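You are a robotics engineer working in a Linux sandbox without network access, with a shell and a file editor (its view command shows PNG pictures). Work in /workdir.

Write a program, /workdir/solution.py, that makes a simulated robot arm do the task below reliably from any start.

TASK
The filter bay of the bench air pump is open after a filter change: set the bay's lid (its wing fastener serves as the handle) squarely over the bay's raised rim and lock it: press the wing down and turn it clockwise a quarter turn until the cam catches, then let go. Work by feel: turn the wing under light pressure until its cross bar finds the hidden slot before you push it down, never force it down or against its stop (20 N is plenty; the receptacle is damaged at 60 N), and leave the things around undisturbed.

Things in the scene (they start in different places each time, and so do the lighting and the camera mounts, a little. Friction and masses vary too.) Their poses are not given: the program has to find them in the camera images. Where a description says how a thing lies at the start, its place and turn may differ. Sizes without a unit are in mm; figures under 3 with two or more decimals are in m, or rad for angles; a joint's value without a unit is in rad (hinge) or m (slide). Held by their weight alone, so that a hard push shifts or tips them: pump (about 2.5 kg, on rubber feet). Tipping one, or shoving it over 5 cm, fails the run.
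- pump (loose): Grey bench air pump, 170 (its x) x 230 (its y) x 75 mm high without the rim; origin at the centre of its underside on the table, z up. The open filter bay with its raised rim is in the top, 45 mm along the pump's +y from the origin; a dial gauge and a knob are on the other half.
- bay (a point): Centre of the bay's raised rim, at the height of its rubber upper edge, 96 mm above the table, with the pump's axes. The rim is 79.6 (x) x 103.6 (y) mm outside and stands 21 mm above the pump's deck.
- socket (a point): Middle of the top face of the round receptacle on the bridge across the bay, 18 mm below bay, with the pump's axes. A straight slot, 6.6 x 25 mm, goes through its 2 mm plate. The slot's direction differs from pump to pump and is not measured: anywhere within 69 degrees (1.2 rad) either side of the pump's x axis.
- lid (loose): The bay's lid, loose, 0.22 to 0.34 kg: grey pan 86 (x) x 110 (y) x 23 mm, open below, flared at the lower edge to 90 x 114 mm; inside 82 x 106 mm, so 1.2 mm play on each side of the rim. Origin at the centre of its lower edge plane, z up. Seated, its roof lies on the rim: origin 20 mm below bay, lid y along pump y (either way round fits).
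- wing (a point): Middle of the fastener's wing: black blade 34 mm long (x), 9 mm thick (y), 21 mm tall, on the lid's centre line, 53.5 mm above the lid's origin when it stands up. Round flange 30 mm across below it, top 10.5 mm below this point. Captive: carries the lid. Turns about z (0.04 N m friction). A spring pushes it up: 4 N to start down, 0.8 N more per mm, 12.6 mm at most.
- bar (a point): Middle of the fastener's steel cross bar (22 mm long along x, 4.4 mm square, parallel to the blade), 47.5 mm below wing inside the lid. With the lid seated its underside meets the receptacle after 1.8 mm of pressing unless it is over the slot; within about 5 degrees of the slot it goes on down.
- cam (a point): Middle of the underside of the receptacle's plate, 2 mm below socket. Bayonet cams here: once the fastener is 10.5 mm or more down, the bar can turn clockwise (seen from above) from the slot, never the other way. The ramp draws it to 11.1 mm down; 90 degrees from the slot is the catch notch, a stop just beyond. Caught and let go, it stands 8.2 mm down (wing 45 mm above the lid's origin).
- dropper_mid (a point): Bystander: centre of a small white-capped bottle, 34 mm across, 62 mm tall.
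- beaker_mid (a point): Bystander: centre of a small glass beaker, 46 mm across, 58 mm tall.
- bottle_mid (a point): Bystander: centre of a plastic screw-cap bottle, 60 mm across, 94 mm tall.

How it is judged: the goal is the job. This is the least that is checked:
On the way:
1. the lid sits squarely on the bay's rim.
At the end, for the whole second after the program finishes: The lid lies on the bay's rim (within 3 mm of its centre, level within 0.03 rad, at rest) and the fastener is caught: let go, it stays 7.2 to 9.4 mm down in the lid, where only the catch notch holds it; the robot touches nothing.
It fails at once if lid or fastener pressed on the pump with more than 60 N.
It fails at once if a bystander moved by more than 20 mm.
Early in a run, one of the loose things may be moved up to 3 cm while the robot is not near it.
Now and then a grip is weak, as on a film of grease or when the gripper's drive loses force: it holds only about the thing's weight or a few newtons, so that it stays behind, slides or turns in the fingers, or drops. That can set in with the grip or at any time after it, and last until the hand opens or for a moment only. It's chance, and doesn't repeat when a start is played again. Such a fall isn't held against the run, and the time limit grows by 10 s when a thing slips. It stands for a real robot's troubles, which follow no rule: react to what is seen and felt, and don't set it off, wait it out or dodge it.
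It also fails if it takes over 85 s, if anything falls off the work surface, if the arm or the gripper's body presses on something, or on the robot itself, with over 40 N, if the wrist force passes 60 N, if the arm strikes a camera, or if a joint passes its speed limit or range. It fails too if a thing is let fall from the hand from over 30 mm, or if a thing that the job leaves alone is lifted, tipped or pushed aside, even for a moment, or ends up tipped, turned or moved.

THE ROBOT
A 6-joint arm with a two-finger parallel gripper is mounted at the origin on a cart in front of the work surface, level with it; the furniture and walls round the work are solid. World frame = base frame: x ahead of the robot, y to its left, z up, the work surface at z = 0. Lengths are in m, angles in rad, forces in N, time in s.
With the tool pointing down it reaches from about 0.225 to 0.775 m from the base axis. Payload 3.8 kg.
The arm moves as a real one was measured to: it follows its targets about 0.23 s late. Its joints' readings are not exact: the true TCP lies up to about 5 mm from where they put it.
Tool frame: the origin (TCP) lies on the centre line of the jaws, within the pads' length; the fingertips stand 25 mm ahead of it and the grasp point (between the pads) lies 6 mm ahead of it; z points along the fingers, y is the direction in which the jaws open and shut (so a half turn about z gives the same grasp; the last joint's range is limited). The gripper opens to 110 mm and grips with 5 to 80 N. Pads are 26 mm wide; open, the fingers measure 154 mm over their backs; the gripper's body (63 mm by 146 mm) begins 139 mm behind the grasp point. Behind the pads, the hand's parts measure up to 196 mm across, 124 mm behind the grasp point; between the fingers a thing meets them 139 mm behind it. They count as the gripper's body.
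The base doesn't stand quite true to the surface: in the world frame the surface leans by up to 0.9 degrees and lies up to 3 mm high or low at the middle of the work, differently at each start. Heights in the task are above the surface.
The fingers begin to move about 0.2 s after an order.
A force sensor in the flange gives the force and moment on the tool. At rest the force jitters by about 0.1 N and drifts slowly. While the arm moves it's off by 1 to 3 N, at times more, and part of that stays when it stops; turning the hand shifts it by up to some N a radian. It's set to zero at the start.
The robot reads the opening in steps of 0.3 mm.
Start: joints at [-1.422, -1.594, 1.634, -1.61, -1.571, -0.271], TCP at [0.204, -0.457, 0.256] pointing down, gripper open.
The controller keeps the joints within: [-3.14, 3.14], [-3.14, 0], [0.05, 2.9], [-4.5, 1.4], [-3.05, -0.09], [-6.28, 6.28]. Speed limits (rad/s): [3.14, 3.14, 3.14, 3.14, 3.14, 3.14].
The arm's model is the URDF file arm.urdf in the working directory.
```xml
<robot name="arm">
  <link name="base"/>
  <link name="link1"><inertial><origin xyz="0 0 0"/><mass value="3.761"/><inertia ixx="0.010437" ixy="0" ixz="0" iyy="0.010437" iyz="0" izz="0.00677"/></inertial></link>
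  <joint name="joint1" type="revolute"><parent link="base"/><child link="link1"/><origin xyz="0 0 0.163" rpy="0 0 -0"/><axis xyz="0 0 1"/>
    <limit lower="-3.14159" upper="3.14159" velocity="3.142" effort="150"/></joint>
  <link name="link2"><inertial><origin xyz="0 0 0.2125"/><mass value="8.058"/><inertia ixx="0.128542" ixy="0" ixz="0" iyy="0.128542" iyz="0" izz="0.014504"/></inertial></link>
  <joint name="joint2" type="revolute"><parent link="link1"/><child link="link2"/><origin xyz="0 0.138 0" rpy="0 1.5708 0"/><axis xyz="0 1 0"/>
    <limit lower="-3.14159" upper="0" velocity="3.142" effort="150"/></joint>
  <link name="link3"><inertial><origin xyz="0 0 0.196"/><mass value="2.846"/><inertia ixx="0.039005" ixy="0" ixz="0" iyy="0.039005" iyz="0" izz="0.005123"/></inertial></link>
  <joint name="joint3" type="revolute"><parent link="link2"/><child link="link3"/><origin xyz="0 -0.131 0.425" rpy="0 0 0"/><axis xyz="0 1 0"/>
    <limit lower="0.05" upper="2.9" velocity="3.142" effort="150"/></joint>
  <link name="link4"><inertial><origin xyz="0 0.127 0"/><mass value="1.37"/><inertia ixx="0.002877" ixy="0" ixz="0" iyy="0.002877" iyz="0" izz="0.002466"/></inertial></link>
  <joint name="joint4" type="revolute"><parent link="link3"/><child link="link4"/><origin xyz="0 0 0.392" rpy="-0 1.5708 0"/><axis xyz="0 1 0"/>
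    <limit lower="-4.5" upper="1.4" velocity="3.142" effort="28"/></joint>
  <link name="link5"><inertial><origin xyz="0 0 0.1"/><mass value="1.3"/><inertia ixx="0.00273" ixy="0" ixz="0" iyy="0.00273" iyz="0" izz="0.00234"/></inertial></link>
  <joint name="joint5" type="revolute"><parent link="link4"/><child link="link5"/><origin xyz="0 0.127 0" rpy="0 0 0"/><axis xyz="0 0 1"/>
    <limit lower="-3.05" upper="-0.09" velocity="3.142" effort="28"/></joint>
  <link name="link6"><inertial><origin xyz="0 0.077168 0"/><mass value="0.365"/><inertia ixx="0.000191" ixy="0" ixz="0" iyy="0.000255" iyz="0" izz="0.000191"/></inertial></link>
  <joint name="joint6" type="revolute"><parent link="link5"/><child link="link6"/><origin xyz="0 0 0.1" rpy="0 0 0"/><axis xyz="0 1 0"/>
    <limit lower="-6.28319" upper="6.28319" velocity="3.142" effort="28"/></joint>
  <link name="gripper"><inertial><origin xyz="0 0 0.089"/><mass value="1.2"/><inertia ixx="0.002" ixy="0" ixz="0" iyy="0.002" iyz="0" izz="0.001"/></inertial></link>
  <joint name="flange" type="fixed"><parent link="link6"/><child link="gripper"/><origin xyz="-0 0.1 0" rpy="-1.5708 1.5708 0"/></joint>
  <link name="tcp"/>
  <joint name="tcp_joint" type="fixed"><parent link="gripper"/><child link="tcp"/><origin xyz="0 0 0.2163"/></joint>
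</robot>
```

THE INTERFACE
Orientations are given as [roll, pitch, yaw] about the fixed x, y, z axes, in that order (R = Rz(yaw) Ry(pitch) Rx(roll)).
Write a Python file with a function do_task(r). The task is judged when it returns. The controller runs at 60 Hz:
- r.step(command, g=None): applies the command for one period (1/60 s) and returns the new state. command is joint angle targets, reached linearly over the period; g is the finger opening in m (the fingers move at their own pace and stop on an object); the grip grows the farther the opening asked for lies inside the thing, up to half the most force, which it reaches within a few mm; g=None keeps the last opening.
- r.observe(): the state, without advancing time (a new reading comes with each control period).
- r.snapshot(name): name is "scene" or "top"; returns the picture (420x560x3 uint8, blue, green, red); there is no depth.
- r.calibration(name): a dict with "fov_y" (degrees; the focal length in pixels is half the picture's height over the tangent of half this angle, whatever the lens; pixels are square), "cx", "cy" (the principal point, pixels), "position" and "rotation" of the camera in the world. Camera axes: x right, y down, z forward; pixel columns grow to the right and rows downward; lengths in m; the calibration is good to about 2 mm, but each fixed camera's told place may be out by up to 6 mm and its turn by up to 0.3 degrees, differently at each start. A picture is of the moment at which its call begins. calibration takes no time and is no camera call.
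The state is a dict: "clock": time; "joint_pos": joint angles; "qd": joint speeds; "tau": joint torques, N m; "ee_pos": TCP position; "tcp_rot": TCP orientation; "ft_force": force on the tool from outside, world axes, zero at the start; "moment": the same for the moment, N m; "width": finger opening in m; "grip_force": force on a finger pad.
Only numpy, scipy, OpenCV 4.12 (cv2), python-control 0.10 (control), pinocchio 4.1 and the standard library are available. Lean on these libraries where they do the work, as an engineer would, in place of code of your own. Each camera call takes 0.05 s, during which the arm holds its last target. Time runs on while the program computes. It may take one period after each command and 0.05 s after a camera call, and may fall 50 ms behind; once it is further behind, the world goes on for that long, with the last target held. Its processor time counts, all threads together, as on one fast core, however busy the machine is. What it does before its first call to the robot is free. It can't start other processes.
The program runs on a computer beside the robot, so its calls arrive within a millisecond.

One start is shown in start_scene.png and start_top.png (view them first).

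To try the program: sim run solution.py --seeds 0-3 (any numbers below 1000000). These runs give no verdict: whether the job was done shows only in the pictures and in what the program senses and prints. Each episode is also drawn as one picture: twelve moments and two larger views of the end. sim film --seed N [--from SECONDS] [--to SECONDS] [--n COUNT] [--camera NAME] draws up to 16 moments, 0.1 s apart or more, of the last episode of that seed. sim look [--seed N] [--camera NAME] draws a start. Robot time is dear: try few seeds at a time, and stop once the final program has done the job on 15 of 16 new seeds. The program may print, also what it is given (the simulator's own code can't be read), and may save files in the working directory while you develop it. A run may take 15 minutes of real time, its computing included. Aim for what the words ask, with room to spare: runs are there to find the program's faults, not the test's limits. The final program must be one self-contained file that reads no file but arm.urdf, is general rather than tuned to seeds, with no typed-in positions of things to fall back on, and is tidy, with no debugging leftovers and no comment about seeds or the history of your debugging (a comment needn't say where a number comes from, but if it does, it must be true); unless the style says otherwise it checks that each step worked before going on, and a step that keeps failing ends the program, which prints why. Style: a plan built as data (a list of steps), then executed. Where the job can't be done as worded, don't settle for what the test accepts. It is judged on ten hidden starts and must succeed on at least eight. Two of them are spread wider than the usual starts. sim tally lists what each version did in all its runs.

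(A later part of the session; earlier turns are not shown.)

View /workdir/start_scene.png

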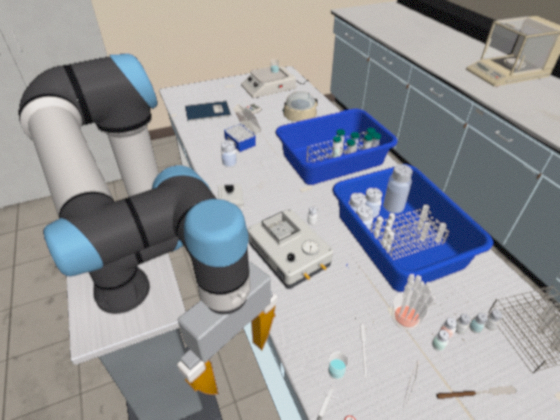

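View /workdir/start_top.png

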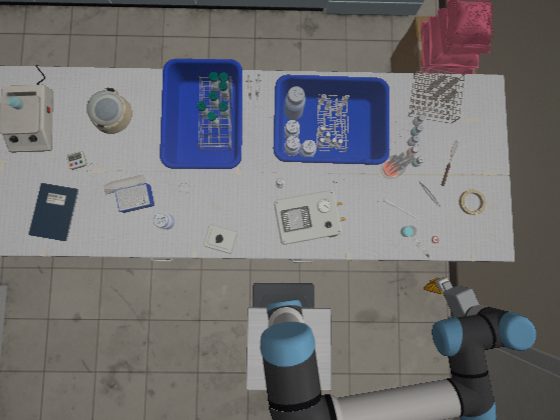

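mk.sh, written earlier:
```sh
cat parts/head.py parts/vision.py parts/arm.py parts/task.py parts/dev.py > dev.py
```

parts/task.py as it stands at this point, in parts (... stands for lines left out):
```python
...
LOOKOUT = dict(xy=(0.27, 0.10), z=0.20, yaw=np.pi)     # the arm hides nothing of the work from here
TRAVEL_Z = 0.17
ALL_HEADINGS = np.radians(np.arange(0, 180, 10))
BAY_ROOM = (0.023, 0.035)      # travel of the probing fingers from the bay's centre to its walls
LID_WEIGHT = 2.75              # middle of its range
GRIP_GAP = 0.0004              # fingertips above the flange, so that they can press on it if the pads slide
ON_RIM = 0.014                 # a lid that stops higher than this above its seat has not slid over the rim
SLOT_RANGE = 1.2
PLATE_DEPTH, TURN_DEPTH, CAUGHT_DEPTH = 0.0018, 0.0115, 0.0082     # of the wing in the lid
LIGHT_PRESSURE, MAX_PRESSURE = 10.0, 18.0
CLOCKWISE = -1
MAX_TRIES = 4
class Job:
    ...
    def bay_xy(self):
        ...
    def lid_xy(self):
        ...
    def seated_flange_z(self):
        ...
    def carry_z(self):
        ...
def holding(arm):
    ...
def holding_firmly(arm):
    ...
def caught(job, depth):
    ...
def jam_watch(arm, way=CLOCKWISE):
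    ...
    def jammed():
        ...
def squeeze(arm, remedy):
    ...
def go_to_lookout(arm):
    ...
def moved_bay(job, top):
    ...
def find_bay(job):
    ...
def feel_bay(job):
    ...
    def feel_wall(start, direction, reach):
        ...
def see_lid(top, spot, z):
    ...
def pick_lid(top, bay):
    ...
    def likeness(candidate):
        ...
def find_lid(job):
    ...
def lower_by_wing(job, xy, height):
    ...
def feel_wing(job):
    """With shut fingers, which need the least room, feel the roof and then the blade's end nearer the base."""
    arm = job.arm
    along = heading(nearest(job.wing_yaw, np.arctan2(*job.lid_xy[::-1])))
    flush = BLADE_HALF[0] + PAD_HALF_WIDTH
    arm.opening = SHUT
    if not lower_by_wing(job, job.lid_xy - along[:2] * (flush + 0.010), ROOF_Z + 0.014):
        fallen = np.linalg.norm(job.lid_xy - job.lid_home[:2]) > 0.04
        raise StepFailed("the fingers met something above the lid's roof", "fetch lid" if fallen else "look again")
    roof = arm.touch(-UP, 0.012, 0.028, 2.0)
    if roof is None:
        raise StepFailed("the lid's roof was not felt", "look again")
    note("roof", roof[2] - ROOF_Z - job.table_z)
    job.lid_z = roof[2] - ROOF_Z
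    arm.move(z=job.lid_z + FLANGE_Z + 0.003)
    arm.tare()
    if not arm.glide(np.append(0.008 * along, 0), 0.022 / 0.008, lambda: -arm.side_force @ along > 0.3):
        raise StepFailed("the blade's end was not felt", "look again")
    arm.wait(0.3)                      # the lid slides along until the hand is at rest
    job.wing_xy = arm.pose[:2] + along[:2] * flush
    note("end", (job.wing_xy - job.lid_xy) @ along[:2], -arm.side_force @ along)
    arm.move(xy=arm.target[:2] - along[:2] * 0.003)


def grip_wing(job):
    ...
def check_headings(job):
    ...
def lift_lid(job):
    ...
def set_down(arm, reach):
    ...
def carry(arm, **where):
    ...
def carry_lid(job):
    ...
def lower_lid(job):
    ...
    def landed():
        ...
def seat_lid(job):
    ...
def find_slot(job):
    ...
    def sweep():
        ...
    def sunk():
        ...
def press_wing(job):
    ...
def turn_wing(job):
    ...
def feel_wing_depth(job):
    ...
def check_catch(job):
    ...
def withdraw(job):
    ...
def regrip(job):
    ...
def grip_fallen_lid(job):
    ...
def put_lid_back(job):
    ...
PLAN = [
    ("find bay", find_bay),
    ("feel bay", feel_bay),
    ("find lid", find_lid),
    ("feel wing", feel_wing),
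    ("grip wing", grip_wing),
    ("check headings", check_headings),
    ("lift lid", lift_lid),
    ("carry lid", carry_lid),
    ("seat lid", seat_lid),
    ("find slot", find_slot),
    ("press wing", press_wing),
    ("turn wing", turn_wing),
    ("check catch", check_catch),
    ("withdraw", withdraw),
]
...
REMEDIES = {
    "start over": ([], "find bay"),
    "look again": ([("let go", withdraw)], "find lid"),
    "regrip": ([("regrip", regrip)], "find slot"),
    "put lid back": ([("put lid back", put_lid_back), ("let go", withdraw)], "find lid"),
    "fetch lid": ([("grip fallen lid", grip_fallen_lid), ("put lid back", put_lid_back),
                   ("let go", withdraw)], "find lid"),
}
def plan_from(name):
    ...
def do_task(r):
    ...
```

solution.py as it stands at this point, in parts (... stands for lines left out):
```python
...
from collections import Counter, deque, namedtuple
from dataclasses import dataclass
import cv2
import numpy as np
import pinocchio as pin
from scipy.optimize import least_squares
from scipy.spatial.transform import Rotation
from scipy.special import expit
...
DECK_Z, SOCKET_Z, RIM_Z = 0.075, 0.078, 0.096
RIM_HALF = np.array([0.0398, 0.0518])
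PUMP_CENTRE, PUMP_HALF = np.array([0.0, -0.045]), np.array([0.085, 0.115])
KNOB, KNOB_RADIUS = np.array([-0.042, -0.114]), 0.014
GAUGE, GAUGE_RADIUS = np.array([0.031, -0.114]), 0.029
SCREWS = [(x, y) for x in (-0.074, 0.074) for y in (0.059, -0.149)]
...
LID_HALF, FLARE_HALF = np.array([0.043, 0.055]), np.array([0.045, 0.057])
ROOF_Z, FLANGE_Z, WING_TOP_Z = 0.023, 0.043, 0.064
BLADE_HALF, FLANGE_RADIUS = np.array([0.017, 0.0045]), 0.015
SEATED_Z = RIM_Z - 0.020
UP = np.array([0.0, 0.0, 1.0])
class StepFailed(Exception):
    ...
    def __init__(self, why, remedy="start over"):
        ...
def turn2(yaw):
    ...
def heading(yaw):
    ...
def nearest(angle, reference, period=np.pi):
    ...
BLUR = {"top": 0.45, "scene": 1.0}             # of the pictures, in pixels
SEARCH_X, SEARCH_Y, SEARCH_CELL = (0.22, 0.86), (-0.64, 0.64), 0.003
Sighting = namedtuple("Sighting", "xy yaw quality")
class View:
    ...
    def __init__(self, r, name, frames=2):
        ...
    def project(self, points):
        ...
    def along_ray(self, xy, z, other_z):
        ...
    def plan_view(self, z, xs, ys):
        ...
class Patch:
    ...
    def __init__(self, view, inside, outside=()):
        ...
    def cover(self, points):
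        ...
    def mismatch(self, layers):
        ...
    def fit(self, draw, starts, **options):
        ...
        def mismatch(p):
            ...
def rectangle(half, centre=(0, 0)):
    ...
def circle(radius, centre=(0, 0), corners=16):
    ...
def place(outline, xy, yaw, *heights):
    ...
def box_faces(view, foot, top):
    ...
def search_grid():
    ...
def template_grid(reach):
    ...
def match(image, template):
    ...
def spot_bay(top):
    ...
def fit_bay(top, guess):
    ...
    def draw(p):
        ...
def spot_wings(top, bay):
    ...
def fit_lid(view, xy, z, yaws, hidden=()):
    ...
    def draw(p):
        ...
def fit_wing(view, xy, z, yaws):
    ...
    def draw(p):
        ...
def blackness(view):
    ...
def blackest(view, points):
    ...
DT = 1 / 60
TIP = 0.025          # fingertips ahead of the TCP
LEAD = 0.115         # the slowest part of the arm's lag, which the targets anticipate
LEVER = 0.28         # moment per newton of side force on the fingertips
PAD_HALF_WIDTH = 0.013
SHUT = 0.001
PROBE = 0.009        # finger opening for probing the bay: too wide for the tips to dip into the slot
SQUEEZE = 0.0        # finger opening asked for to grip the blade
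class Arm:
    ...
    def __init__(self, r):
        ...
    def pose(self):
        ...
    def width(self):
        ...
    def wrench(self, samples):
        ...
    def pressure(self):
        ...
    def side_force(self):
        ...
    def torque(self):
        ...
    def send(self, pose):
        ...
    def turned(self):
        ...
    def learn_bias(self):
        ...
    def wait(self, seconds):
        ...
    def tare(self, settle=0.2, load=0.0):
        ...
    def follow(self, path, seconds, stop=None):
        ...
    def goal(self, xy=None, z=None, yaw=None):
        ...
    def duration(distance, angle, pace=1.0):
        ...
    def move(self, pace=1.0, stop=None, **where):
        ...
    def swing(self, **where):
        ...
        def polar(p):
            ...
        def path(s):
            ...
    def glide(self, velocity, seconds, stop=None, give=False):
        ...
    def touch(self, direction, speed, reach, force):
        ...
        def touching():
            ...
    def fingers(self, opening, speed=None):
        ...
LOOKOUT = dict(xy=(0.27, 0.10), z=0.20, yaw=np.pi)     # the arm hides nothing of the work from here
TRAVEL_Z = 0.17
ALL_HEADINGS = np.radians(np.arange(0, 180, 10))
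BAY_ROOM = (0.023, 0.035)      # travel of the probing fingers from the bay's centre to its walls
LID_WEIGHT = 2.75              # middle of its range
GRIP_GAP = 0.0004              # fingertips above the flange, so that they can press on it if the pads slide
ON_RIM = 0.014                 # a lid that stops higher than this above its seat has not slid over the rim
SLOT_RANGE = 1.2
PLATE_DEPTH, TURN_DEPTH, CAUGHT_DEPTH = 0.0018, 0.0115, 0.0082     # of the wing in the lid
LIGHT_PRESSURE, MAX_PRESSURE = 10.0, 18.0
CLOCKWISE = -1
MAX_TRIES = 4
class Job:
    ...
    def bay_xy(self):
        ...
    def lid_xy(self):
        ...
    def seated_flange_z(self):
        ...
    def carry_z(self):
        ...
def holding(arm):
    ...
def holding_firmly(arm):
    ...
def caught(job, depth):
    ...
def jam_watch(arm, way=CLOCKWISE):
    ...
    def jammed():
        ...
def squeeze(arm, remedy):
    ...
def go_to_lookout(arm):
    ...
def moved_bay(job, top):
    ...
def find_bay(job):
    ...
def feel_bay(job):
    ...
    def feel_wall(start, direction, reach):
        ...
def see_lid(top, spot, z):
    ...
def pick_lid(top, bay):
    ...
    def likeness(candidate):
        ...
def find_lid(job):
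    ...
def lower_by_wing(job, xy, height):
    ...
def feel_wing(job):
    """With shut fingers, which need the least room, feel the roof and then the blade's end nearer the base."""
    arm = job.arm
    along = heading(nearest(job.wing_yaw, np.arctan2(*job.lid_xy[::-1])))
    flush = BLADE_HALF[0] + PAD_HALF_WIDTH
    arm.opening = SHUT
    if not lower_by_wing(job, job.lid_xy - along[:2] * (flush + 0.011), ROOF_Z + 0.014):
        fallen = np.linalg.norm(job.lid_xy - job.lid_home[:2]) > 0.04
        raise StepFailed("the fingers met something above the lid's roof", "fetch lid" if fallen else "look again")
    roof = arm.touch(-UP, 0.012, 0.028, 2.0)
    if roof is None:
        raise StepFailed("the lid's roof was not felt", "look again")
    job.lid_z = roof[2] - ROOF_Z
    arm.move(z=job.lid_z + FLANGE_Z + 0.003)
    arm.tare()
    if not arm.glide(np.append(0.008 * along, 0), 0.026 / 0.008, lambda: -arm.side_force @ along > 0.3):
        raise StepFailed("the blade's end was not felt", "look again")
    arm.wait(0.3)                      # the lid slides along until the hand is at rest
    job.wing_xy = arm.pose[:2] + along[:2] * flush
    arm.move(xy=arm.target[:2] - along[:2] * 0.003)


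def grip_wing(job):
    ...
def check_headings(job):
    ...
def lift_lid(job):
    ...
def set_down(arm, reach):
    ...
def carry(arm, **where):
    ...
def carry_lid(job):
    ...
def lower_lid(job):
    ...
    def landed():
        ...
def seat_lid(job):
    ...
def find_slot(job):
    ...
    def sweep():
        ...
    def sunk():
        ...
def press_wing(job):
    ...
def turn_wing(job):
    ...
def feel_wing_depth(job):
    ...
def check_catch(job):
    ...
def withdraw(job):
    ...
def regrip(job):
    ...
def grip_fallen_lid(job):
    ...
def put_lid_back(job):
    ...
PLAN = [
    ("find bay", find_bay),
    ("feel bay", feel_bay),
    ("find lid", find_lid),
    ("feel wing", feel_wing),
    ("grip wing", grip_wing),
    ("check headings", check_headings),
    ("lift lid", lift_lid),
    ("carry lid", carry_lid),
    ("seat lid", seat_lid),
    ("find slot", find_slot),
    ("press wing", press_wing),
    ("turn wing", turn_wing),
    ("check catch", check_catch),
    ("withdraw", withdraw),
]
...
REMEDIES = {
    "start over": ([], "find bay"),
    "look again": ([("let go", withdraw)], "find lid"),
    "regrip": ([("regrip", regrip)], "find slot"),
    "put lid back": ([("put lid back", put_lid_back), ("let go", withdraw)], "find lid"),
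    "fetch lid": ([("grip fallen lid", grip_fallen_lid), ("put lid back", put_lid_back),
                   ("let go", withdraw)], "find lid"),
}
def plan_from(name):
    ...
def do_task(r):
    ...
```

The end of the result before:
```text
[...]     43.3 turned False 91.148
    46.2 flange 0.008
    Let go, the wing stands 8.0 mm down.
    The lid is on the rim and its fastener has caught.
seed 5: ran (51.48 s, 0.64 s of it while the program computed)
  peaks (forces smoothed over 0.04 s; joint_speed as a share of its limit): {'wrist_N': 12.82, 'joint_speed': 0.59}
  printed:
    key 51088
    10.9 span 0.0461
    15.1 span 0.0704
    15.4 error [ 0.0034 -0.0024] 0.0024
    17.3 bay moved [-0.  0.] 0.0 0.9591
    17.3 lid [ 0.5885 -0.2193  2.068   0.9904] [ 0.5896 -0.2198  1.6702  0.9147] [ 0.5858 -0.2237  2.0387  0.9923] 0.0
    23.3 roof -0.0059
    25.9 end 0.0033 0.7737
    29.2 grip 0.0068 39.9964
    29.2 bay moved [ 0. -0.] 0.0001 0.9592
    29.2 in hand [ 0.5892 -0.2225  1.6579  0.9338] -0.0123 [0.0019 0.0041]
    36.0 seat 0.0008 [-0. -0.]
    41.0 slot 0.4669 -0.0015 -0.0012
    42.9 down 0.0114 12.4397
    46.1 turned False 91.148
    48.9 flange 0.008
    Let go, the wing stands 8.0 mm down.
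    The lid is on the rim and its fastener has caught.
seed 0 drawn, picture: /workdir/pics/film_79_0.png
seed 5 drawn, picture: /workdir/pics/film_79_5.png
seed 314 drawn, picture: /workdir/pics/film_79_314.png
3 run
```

```bash
cd /workdir; python3 - <<'E'
import pickle,numpy as np
for k in ('30333','00257','51088','57882'):
    L,_=pickle.load(open('data/r_%s.pkl'%k,'rb')); L=[l for l in L if l['tag']=='feel wing']
    c=np.array([l['cmd'] for l in L]); m=np.array([l['moment'] for l in L]); v=np.r_[0,np.linalg.norm(np.diff(c[:,:2],axis=0),axis=1)*60]
    i=np.where(abs(v-.008)<1e-6)[0]; d=c[i[-1],:2]-c[i[0],:2]; d/=np.linalg.norm(d)
    w=(m-m[i[0]-10:i[0]].mean(0))/.28; f=-(-w[:,1]*d[0]+w[:,0]*d[1])
    print(k,'free max %.2f'%f[i[:-4]].max(),'std %.3f'%f[i[:-4]].std(),f[i[-3]:i[-1]+8].round(2))
E
```

```text
30333 free max 0.09 std 0.034 [-0.04 -0.    0.84  0.63  0.8   0.68  0.54  0.6   0.56  0.66]
00257 free max 0.10 std 0.025 [0.06 0.06 0.81 0.78 0.96 0.77 0.77 0.64 0.71 0.69]
51088 free max 0.16 std 0.041 [0.14 0.13 0.48 0.95 0.62 0.87 0.57 0.66 0.66 0.7 ]
57882 free max 0.10 std 0.019 [0.   0.03 0.85 0.42 0.7  0.5  0.48 0.43 0.49 0.51]
```

```bash
cd /workdir; python3 - <<'E'
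import re
s=open('parts/task.py').read()
s=s.replace("(flush + 0.010)","(flush + 0.011)").replace("0.022 / 0.008","0.026 / 0.008")
open('parts/task.py','w').write(s)
t=''.join(open('parts/%s.py'%n).read() for n in ('head','vision','arm','task'))
t=re.sub(r'(?m)^ *note\(.*\n','',t)
open('solution.py','w').write(t)
E
sh mk.sh; sim run solution.py --seeds 400-407 | grep -v drawn; sim run solution.py --seeds 408-415 | grep -v drawn
```

```text
seed 400: ran (52.69 s, 0.42 s of it while the program computed)
  peaks (forces smoothed over 0.04 s; joint_speed as a share of its limit): {'wrist_N': 12.82, 'joint_speed': 0.63}
  printed:
    Let go, the wing stands 8.0 mm down.
    The lid is on the rim and its fastener has caught.
seed 401: ran (50.14 s, 0.46 s of it while the program computed)
  peaks (forces smoothed over 0.04 s; joint_speed as a share of its limit): {'wrist_N': 12.82, 'joint_speed': 0.7}
  printed:
    Let go, the wing stands 8.0 mm down.
    The lid is on the rim and its fastener has caught.
seed 402: ran (49.79 s, 0.33 s of it while the program computed)
  peaks (forces smoothed over 0.04 s; joint_speed as a share of its limit): {'wrist_N': 12.79, 'joint_speed': 0.61}
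  printed:
    Let go, the wing stands 7.8 mm down.
    The lid is on the rim and its fastener has caught.
seed 403: ran (66.28 s, 0.67 s of it while the program computed)
  peaks (forces smoothed over 0.04 s; joint_speed as a share of its limit): {'wrist_N': 12.71, 'joint_speed': 0.61}
  printed:
    16.7 s: 'find lid' failed: the pump has been moved; remedy: start over.
    Let go, the wing stands 8.0 mm down.
    The lid is on the rim and its fastener has caught.
seed 404: ran (59.95 s, 0.5 s of it while the program computed)
  peaks (forces smoothed over 0.04 s; joint_speed as a share of its limit): {'wrist_N': 12.81, 'joint_speed': 0.61}
  printed:
    7.5 s: 'feel bay' failed: the bay is not where it was seen; remedy: start over.
    Let go, the wing stands 8.0 mm down.
    The lid is on the rim and its fastener has caught.
seed 405: ran (53.96 s, 0.46 s of it while the program computed)
  peaks (forces smoothed over 0.04 s; joint_speed as a share of its limit): {'wrist_N': 12.86, 'joint_speed': 0.61}
  printed:
    Let go, the wing stands 8.1 mm down.
    The lid is on the rim and its fastener has caught.
seed 406: ran (51.48 s, 0.38 s of it while the program computed)
  peaks (forces smoothed over 0.04 s; joint_speed as a share of its limit): {'wrist_N': 12.83, 'joint_speed': 0.61}
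  printed:
    Let go, the wing stands 8.0 mm down.
    The lid is on the rim and its fastener has caught.
seed 407: ran (65.4 s, 0.55 s of it while the program computed)
  peaks (forces smoothed over 0.04 s; joint_speed as a share of its limit): {'wrist_N': 12.91, 'joint_speed': 0.61}
  printed:
    17.2 s: 'find lid' failed: the pump has been moved; remedy: start over.
    Let go, the wing stands 8.0 mm down.
    The lid is on the rim and its fastener has caught.
8 run
seed 408: ran (50.21 s, 0.42 s of it while the program computed)
  peaks (forces smoothed over 0.04 s; joint_speed as a share of its limit): {'wrist_N': 12.99, 'joint_speed': 0.69}
  printed:
    Let go, the wing stands 8.0 mm down.
    The lid is on the rim and its fastener has caught.
seed 409: ran (49.65 s, 0.47 s of it while the program computed)
  peaks (forces smoothed over 0.04 s; joint_speed as a share of its limit): {'wrist_N': 12.87, 'joint_speed': 0.59}
  printed:
    Let go, the wing stands 7.8 mm down.
    The lid is on the rim and its fastener has caught.
seed 410: ran (53.03 s, 0.42 s of it while the program computed)
  peaks (forces smoothed over 0.04 s; joint_speed as a share of its limit): {'wrist_N': 13.96, 'joint_speed': 0.61}
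  printed:
    Let go, the wing stands 8.0 mm down.
    The lid is on the rim and its fastener has caught.
seed 411: ran (51.62 s, 0.42 s of it while the program computed)
  peaks (forces smoothed over 0.04 s; joint_speed as a share of its limit): {'wrist_N': 12.94, 'joint_speed': 0.61}
  printed:
    Let go, the wing stands 7.7 mm down.
    The lid is on the rim and its fastener has caught.
seed 412: ran (51.35 s, 0.4 s of it while the program computed)
  peaks (forces smoothed over 0.04 s; joint_speed as a share of its limit): {'wrist_N': 12.85, 'joint_speed': 0.71}
  printed:
    Let go, the wing stands 8.0 mm down.
    The lid is on the rim and its fastener has caught.
seed 413: ran (57.27 s, 0.5 s of it while the program computed)
  peaks (forces smoothed over 0.04 s; joint_speed as a share of its limit): {'wrist_N': 13.07, 'joint_speed': 0.61}
  printed:
    9.9 s: 'feel bay' failed: the bay is not where it was seen; remedy: start over.
    Let go, the wing stands 8.1 mm down.
    The lid is on the rim and its fastener has caught.
seed 414: ran (66.36 s, 0.41 s of it while the program computed)
  peaks (forces smoothed over 0.04 s; joint_speed as a share of its limit): {'wrist_N': 12.84, 'joint_speed': 0.71}
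  printed:
    12.6 s: 'feel bay' failed: the bay is not where it was seen; remedy: start over.
    Let go, the wing stands 8.0 mm down.
    The lid is on the rim and its fastener has caught.
seed 415: ran (53.23 s, 0.4 s of it while the program computed)
  peaks (forces smoothed over 0.04 s; joint_speed as a share of its limit): {'wrist_N': 13.08, 'joint_speed': 0.61}
  printed:
    Let go, the wing stands 7.8 mm down.
    The lid is on the rim and its fastener has caught.
8 run
```

```bash
cd /workdir; python3 - <<'E'
import cv2,glob,numpy as np
O=[]
for s in range(400,416):
    im=cv2.imread(glob.glob('pics/film_*_%d.png'%s)[0]); O.append(cv2.resize(im[800:1040,800:1060],None,fx=1.7,fy=1.7,interpolation=cv2.INTER_CUBIC))
cv2.imwrite('/tmp/t.png',np.vstack([np.hstack(O[i:i+4]) for i in range(0,16,4)]))
E
cat parts/head.py parts/vision.py parts/arm.py parts/task.py > e5.py; cat >> e5.py <<'E'
_fb=find_bay
def fb(job):
    _fb(job); note('bay',job.bay)
PLAN[:]=[('find bay',fb),PLAN[1]]
E
cat parts/dev.py >> e5.py; sim run e5.py --seeds 404,413,414 | grep -v drawn
cat dev.py parts/fault.py > f.py; echo "FAULTS={'51088':('carry lid',1.05,0.0093,.5)}" >> f.py; sim run f.py --seeds 5 | grep -v -e span -e moved
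```

View /tmp/t.png

```text
seed 404: ran (23.78 s, 0.22 s of it while the program computed)
  peaks (forces smoothed over 0.04 s; joint_speed as a share of its limit): {'wrist_N': 12.18, 'joint_speed': 0.42}
  printed:
    key 90417
    2.2 bay [ 0.513  -0.0548  0.1292  0.9444]
    7.5 s: 'feel bay' failed: the bay is not where it was seen; remedy: start over.
    9.6 bay [ 0.4913 -0.0719  0.1293  0.9375]
    18.5 span 0.0462
    22.1 span 0.0704
    22.5 error [ 0.0038 -0.0083] -0.0016
    The lid is on the rim and its fastener has caught.
seed 413: ran (25.34 s, 0.23 s of it while the program computed)
  peaks (forces smoothed over 0.04 s; joint_speed as a share of its limit): {'wrist_N': 12.66, 'joint_speed': 0.42}
  printed:
    key 68657
    2.2 bay [ 0.5474  0.0011 -0.116   0.957 ]
    9.5 span 0.046
    10.0 s: 'feel bay' failed: the bay is not where it was seen; remedy: start over.
    12.0 bay [ 0.5429 -0.0186 -0.155   0.9468]
    19.9 span 0.046
    23.7 span 0.0706
    24.0 error [-0.006 -0.007] 0.0024
    The lid is on the rim and its fastener has caught.
seed 414: ran (28.93 s, 0.22 s of it while the program computed)
  peaks (forces smoothed over 0.04 s; joint_speed as a share of its limit): {'wrist_N': 11.14, 'joint_speed': 0.42}
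  printed:
    key 79645
    2.2 bay [0.5745 0.0049 0.1045 0.958 ]
    12.1 span 0.0461
    12.7 s: 'feel bay' failed: the bay is not where it was seen; remedy: start over.
    14.8 bay [ 0.5962 -0.0119  0.0723  0.9598]
    23.2 span 0.046
    27.2 span 0.0704
    27.6 error [-0.0007 -0.0034] 0.002
    The lid is on the rim and its fastener has caught.
3 run
seed 5: ran (83.17 s, 1.63 s of it while the program computed)
  peaks (forces smoothed over 0.04 s; joint_speed as a share of its limit): {'wrist_N': 12.9, 'joint_speed': 0.6}
  printed:
    FAULT ('carry lid', 1.05, 0.0093, 0.5)
    key 51088
    15.4 error [ 0.0034 -0.0024] 0.0024
    17.3 lid [ 0.5885 -0.2192  2.0677  0.9907] [ 0.5896 -0.2198  1.6693  0.9155] [ 0.5858 -0.2237  2.0382  0.992 ] 0.0
    23.3 roof -0.0059
    26.1 end 0.0033 0.7307
    29.4 grip 0.0068 39.9962
    29.4 in hand [ 0.5892 -0.2225  1.6577  0.9351] -0.0116 [0.0019 0.0041]
    32.9 s: 'carry lid' failed: the lid slipped from the fingers; remedy: look again.
    35.3 lid [0.5782 0.1463 0.1206 0.9848] [ 0.5786  0.1464 -0.0787  0.5395] [0.5722 0.1395 0.343  0.9739] 0.094
    35.3 s: 'find lid' failed: the lid does not lie flat on the table; remedy: fetch lid.
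    40.4 grip 0.0071 39.4822
    48.7 lid [ 0.5888 -0.2152  2.0111  0.9852] [ 0.5903 -0.216   1.6664  0.9204] [ 0.5865 -0.2199  1.9905  0.9917] 0.0
    54.8 roof -0.0058
    57.6 end 0.0037 0.7134
    60.9 grip 0.0068 39.9994
    60.9 in hand [ 0.5896 -0.2188  1.6734  0.933 ] 0.007 [0.0019 0.0042]
    67.6 seat 0.0009 [-0. -0.]
    72.6 slot 0.4713 -0.0014 -0.0012
    74.6 down 0.0114 12.096
    77.7 turned False 91.148
    80.6 flange 0.008
    Let go, the wing stands 8.0 mm down.
    The lid is on the rim and its fastener has caught.
seed 5 drawn, picture: /workdir/pics/film_99_5.png
1 run
```

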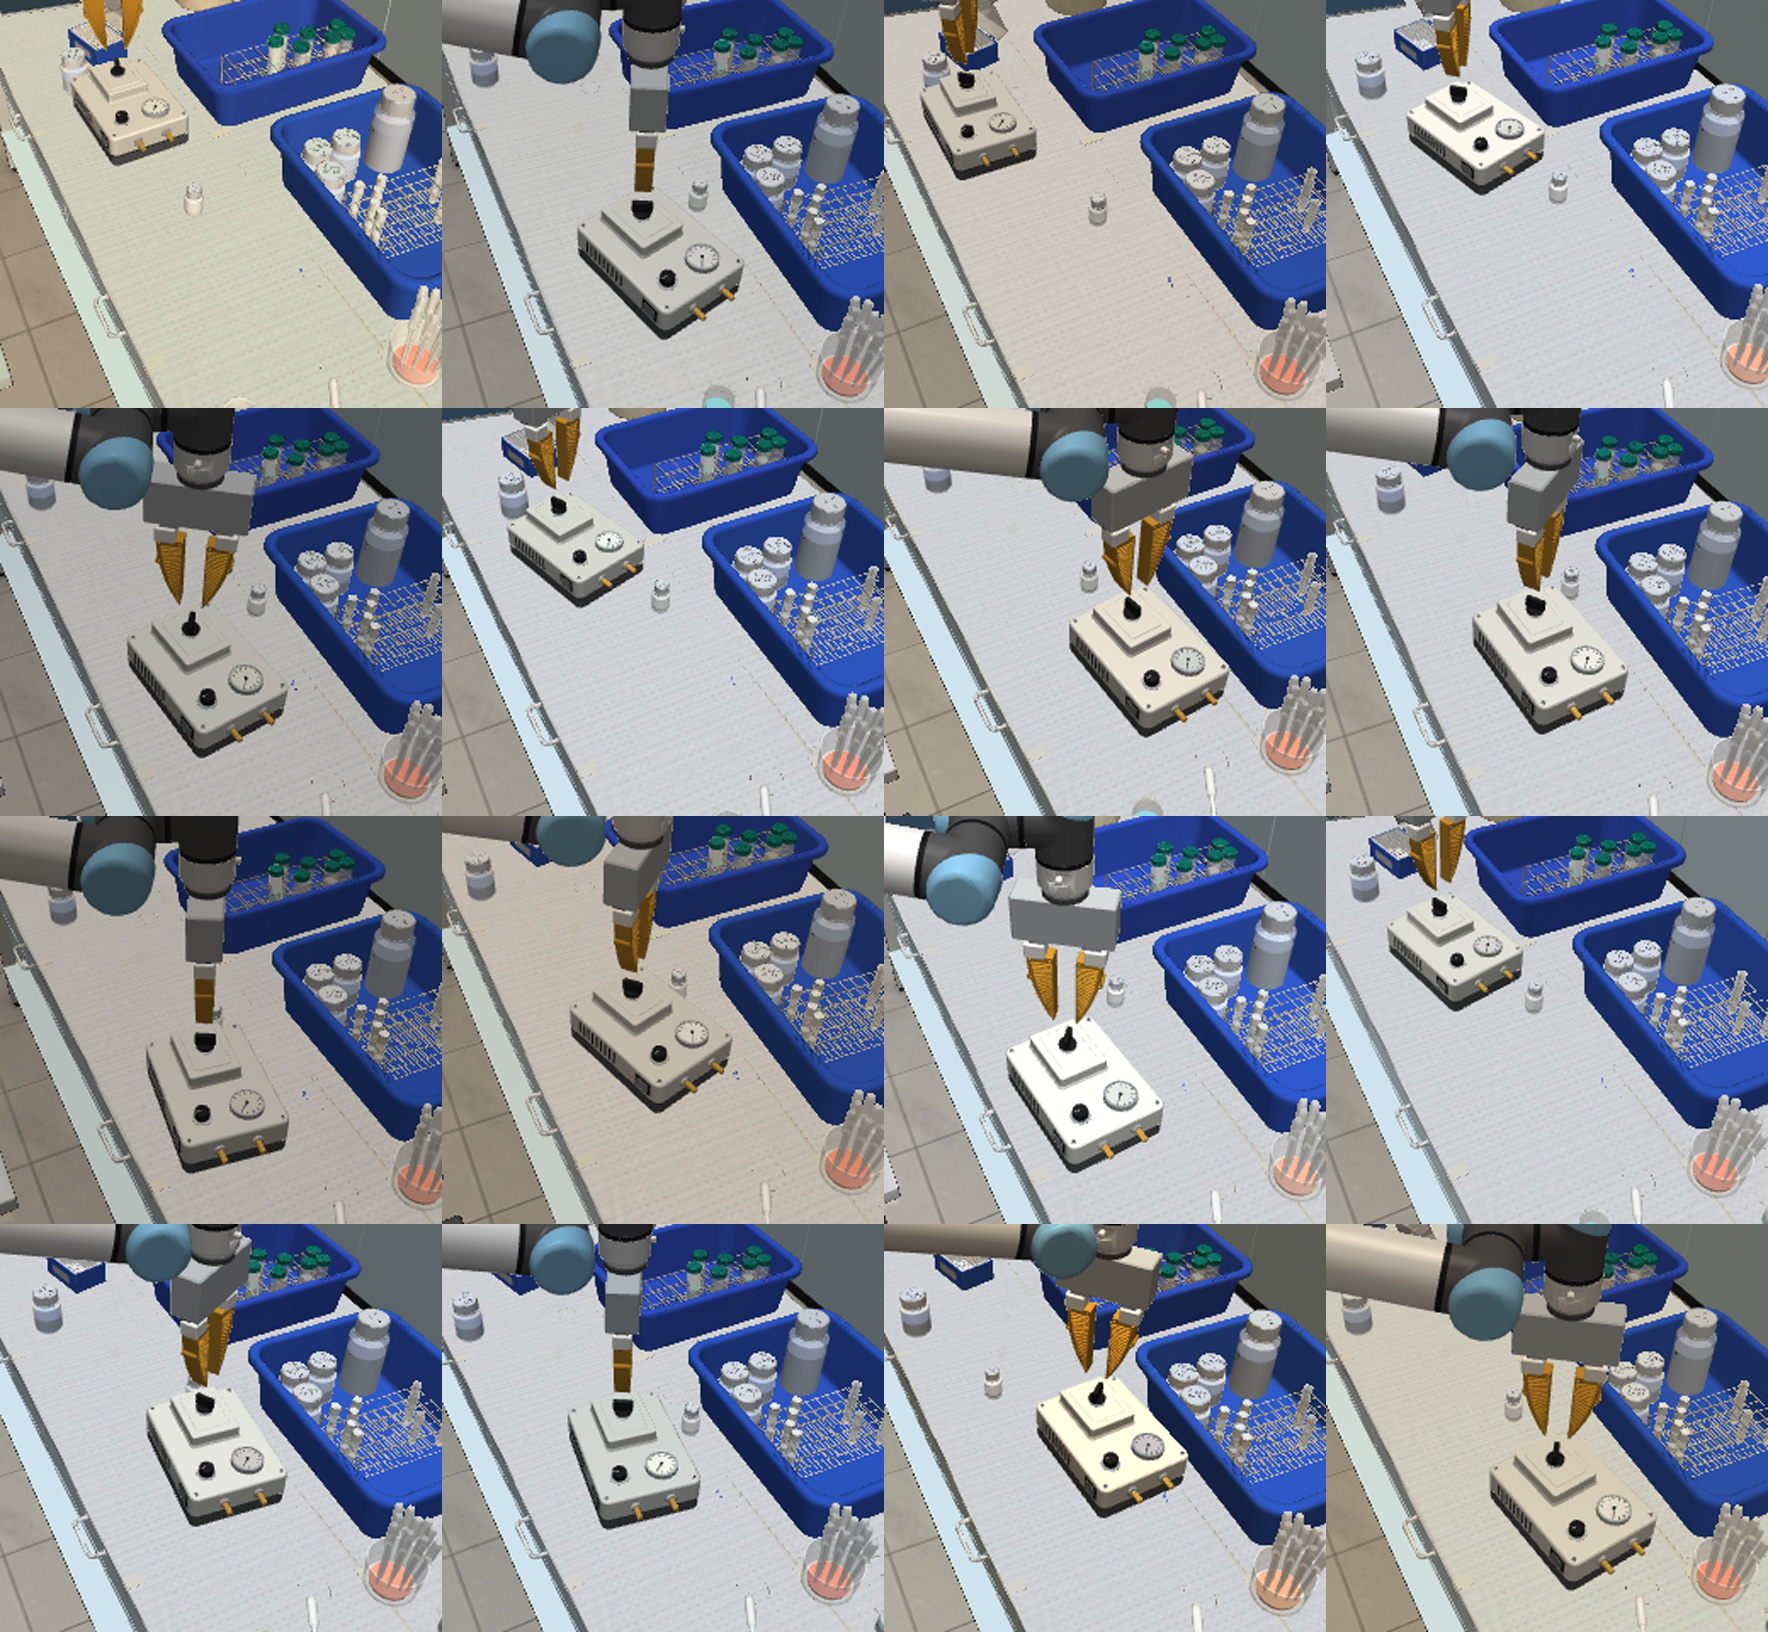

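```bash
cd /workdir; grep -n -i -E "note\(|seed|pickle|debug|open\(" solution.py; wc -l solution.py; awk 'length>120' solution.py; tail -48 solution.py; sim tally solution.py | tail -20; mkdir -p devel; mv e?.py f.py v*.py dev.py grab.py common.py pl.py mk.sh parts looks data devel/; ls
```

```text
941 solution.py
    ("find lid", find_lid),
    ("feel wing", feel_wing),
    ("grip wing", grip_wing),
    ("check headings", check_headings),
    ("lift lid", lift_lid),
    ("carry lid", carry_lid),
    ("seat lid", seat_lid),
    ("find slot", find_slot),
    ("press wing", press_wing),
    ("turn wing", turn_wing),
    ("check catch", check_catch),
    ("withdraw", withdraw),
]

# Remedy: (extra steps, the step of PLAN to go on from unless an extra step names another).
REMEDIES = {
    "start over": ([], "find bay"),
    "look again": ([("let go", withdraw)], "find lid"),
    "regrip": ([("regrip", regrip)], "find slot"),
    "put lid back": ([("put lid back", put_lid_back), ("let go", withdraw)], "find lid"),
    "fetch lid": ([("grip fallen lid", grip_fallen_lid), ("put lid back", put_lid_back),
                   ("let go", withdraw)], "find lid"),
}


def plan_from(name):
    return PLAN[[step_name for step_name, _ in PLAN].index(name):]


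def do_task(r):
    job, steps, failures = Job(Arm(r)), list(PLAN), Counter()
    while steps:
        name, action = steps.pop(0)
        try:
            next_step = action(job)
            if next_step:
                steps = plan_from(next_step)
        except StepFailed as failure:
            failures[name] += 1
            if failures[name] >= MAX_TRIES:
                print(f"Giving up: '{name}' failed {MAX_TRIES} times; last: {failure}.")
                if job.arm.state["grip_force"] < 1.0:
                    withdraw(job)
                return
            print(f"{job.arm.state['clock']:.1f} s: '{name}' failed: {failure}; remedy: {failure.remedy}.")
            extra, resume = REMEDIES[failure.remedy]
            steps = extra + plan_from(resume)
    print("The lid is on the rim and its fastener has caught.")
versions 1-6: 28 runs
version 7, dev.py: 8 runs, on seeds 2-9; peak wrist force 13 N, highest fall 0 mm, largest shift of a thing to be left alone 0 mm
version 8, f.py: 6 runs, on seeds 3-6,8-9; peak wrist force 13 N, highest fall 83 mm, largest shift of a thing to be left alone 0 mm
version 9, f.py: 5 runs, on seeds 0,3-4,6,9; peak wrist force 13 N, highest fall 55 mm, largest shift of a thing to be left alone 137 mm
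version 10, solution.py: 8 runs, on seeds 200-207; peak wrist force 20 N, highest fall 0 mm, largest shift of a thing to be left alone 0 mm
version 11, dev.py: 1 runs, on seeds 201; peak wrist force 19 N, highest fall 0 mm, largest shift of a thing to be left alone 0 mm
version 12, dev.py: 3 runs, on seeds 201-202,314; peak wrist force 13 N, highest fall 0 mm, largest shift of a thing to be left alone 0 mm
version 13, solution.py: 16 runs, on seeds 300-315; peak wrist force 14 N, highest fall 0 mm, largest shift of a thing to be left alone 0 mm
version 14, e4.py: 1 runs, on seeds 202; peak wrist force 13 N, highest fall 0 mm, largest shift of a thing to be left alone 0 mm
version 15, dev.py: 3 runs, on seeds 0,5,314; peak wrist force 13 N, highest fall 0 mm, largest shift of a thing to be left alone 0 mm
version 16, solution.py as it stands: 16 runs, on seeds 400-415; peak wrist force 14 N, highest fall 0 mm, largest shift of a thing to be left alone 0 mm
version 17, e5.py: 3 runs, on seeds 404,413-414; peak wrist force 13 N, highest fall 0 mm, largest shift of a thing to be left alone 0 mm
version 18, f.py: 1 runs, on seeds 5; peak wrist force 13 N, highest fall 18 mm, largest shift of a thing to be left alone 0 mm
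arm.urdf
devel
pics
solution.py
start_scene.png
start_top.png
```

View /workdir/pics/film_47_4.png

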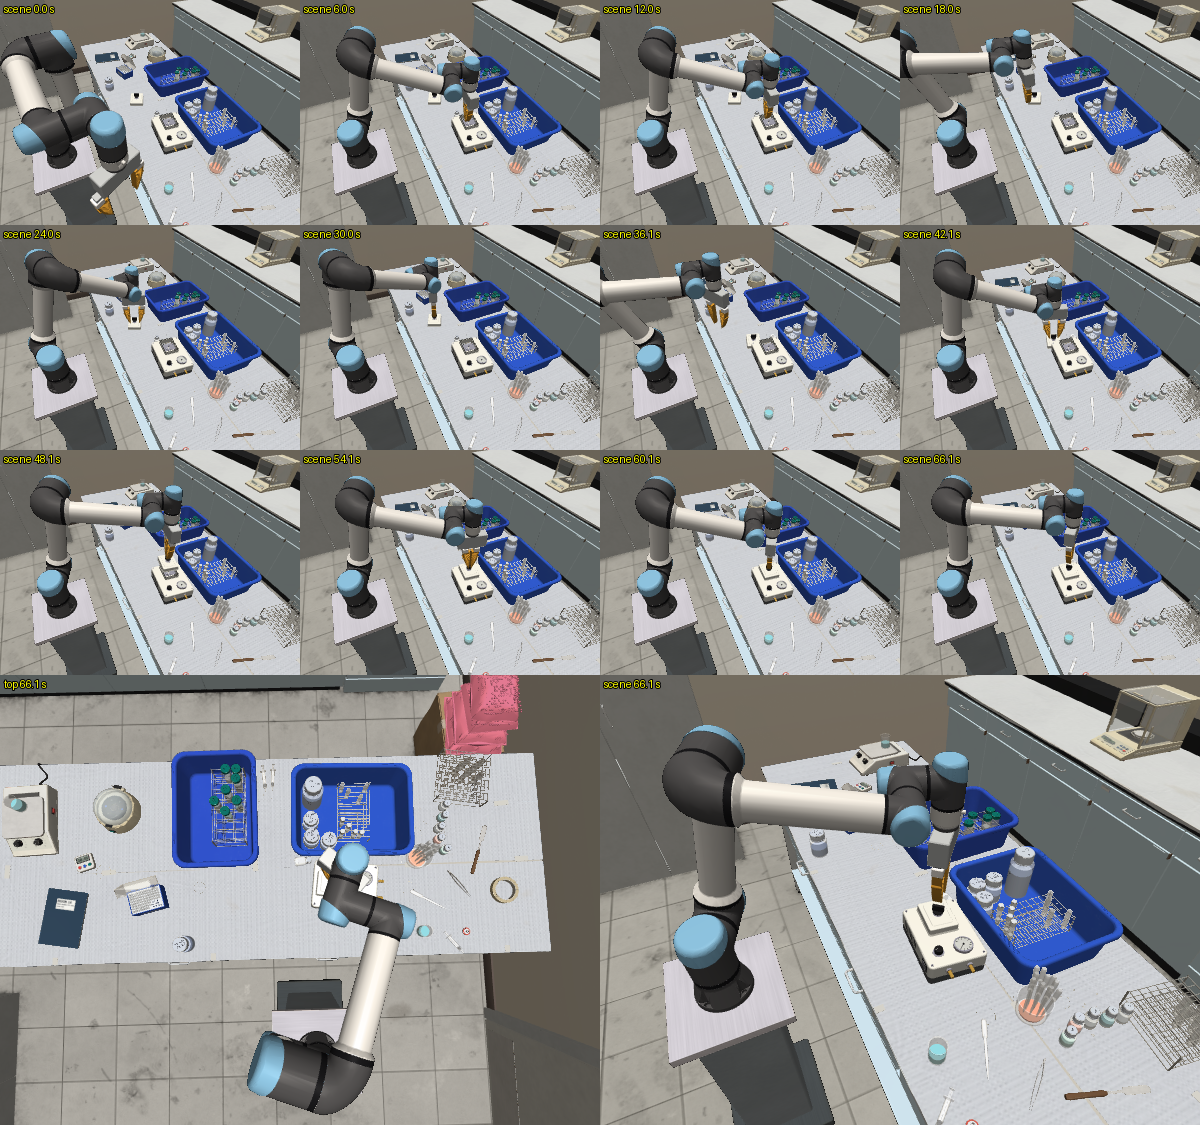

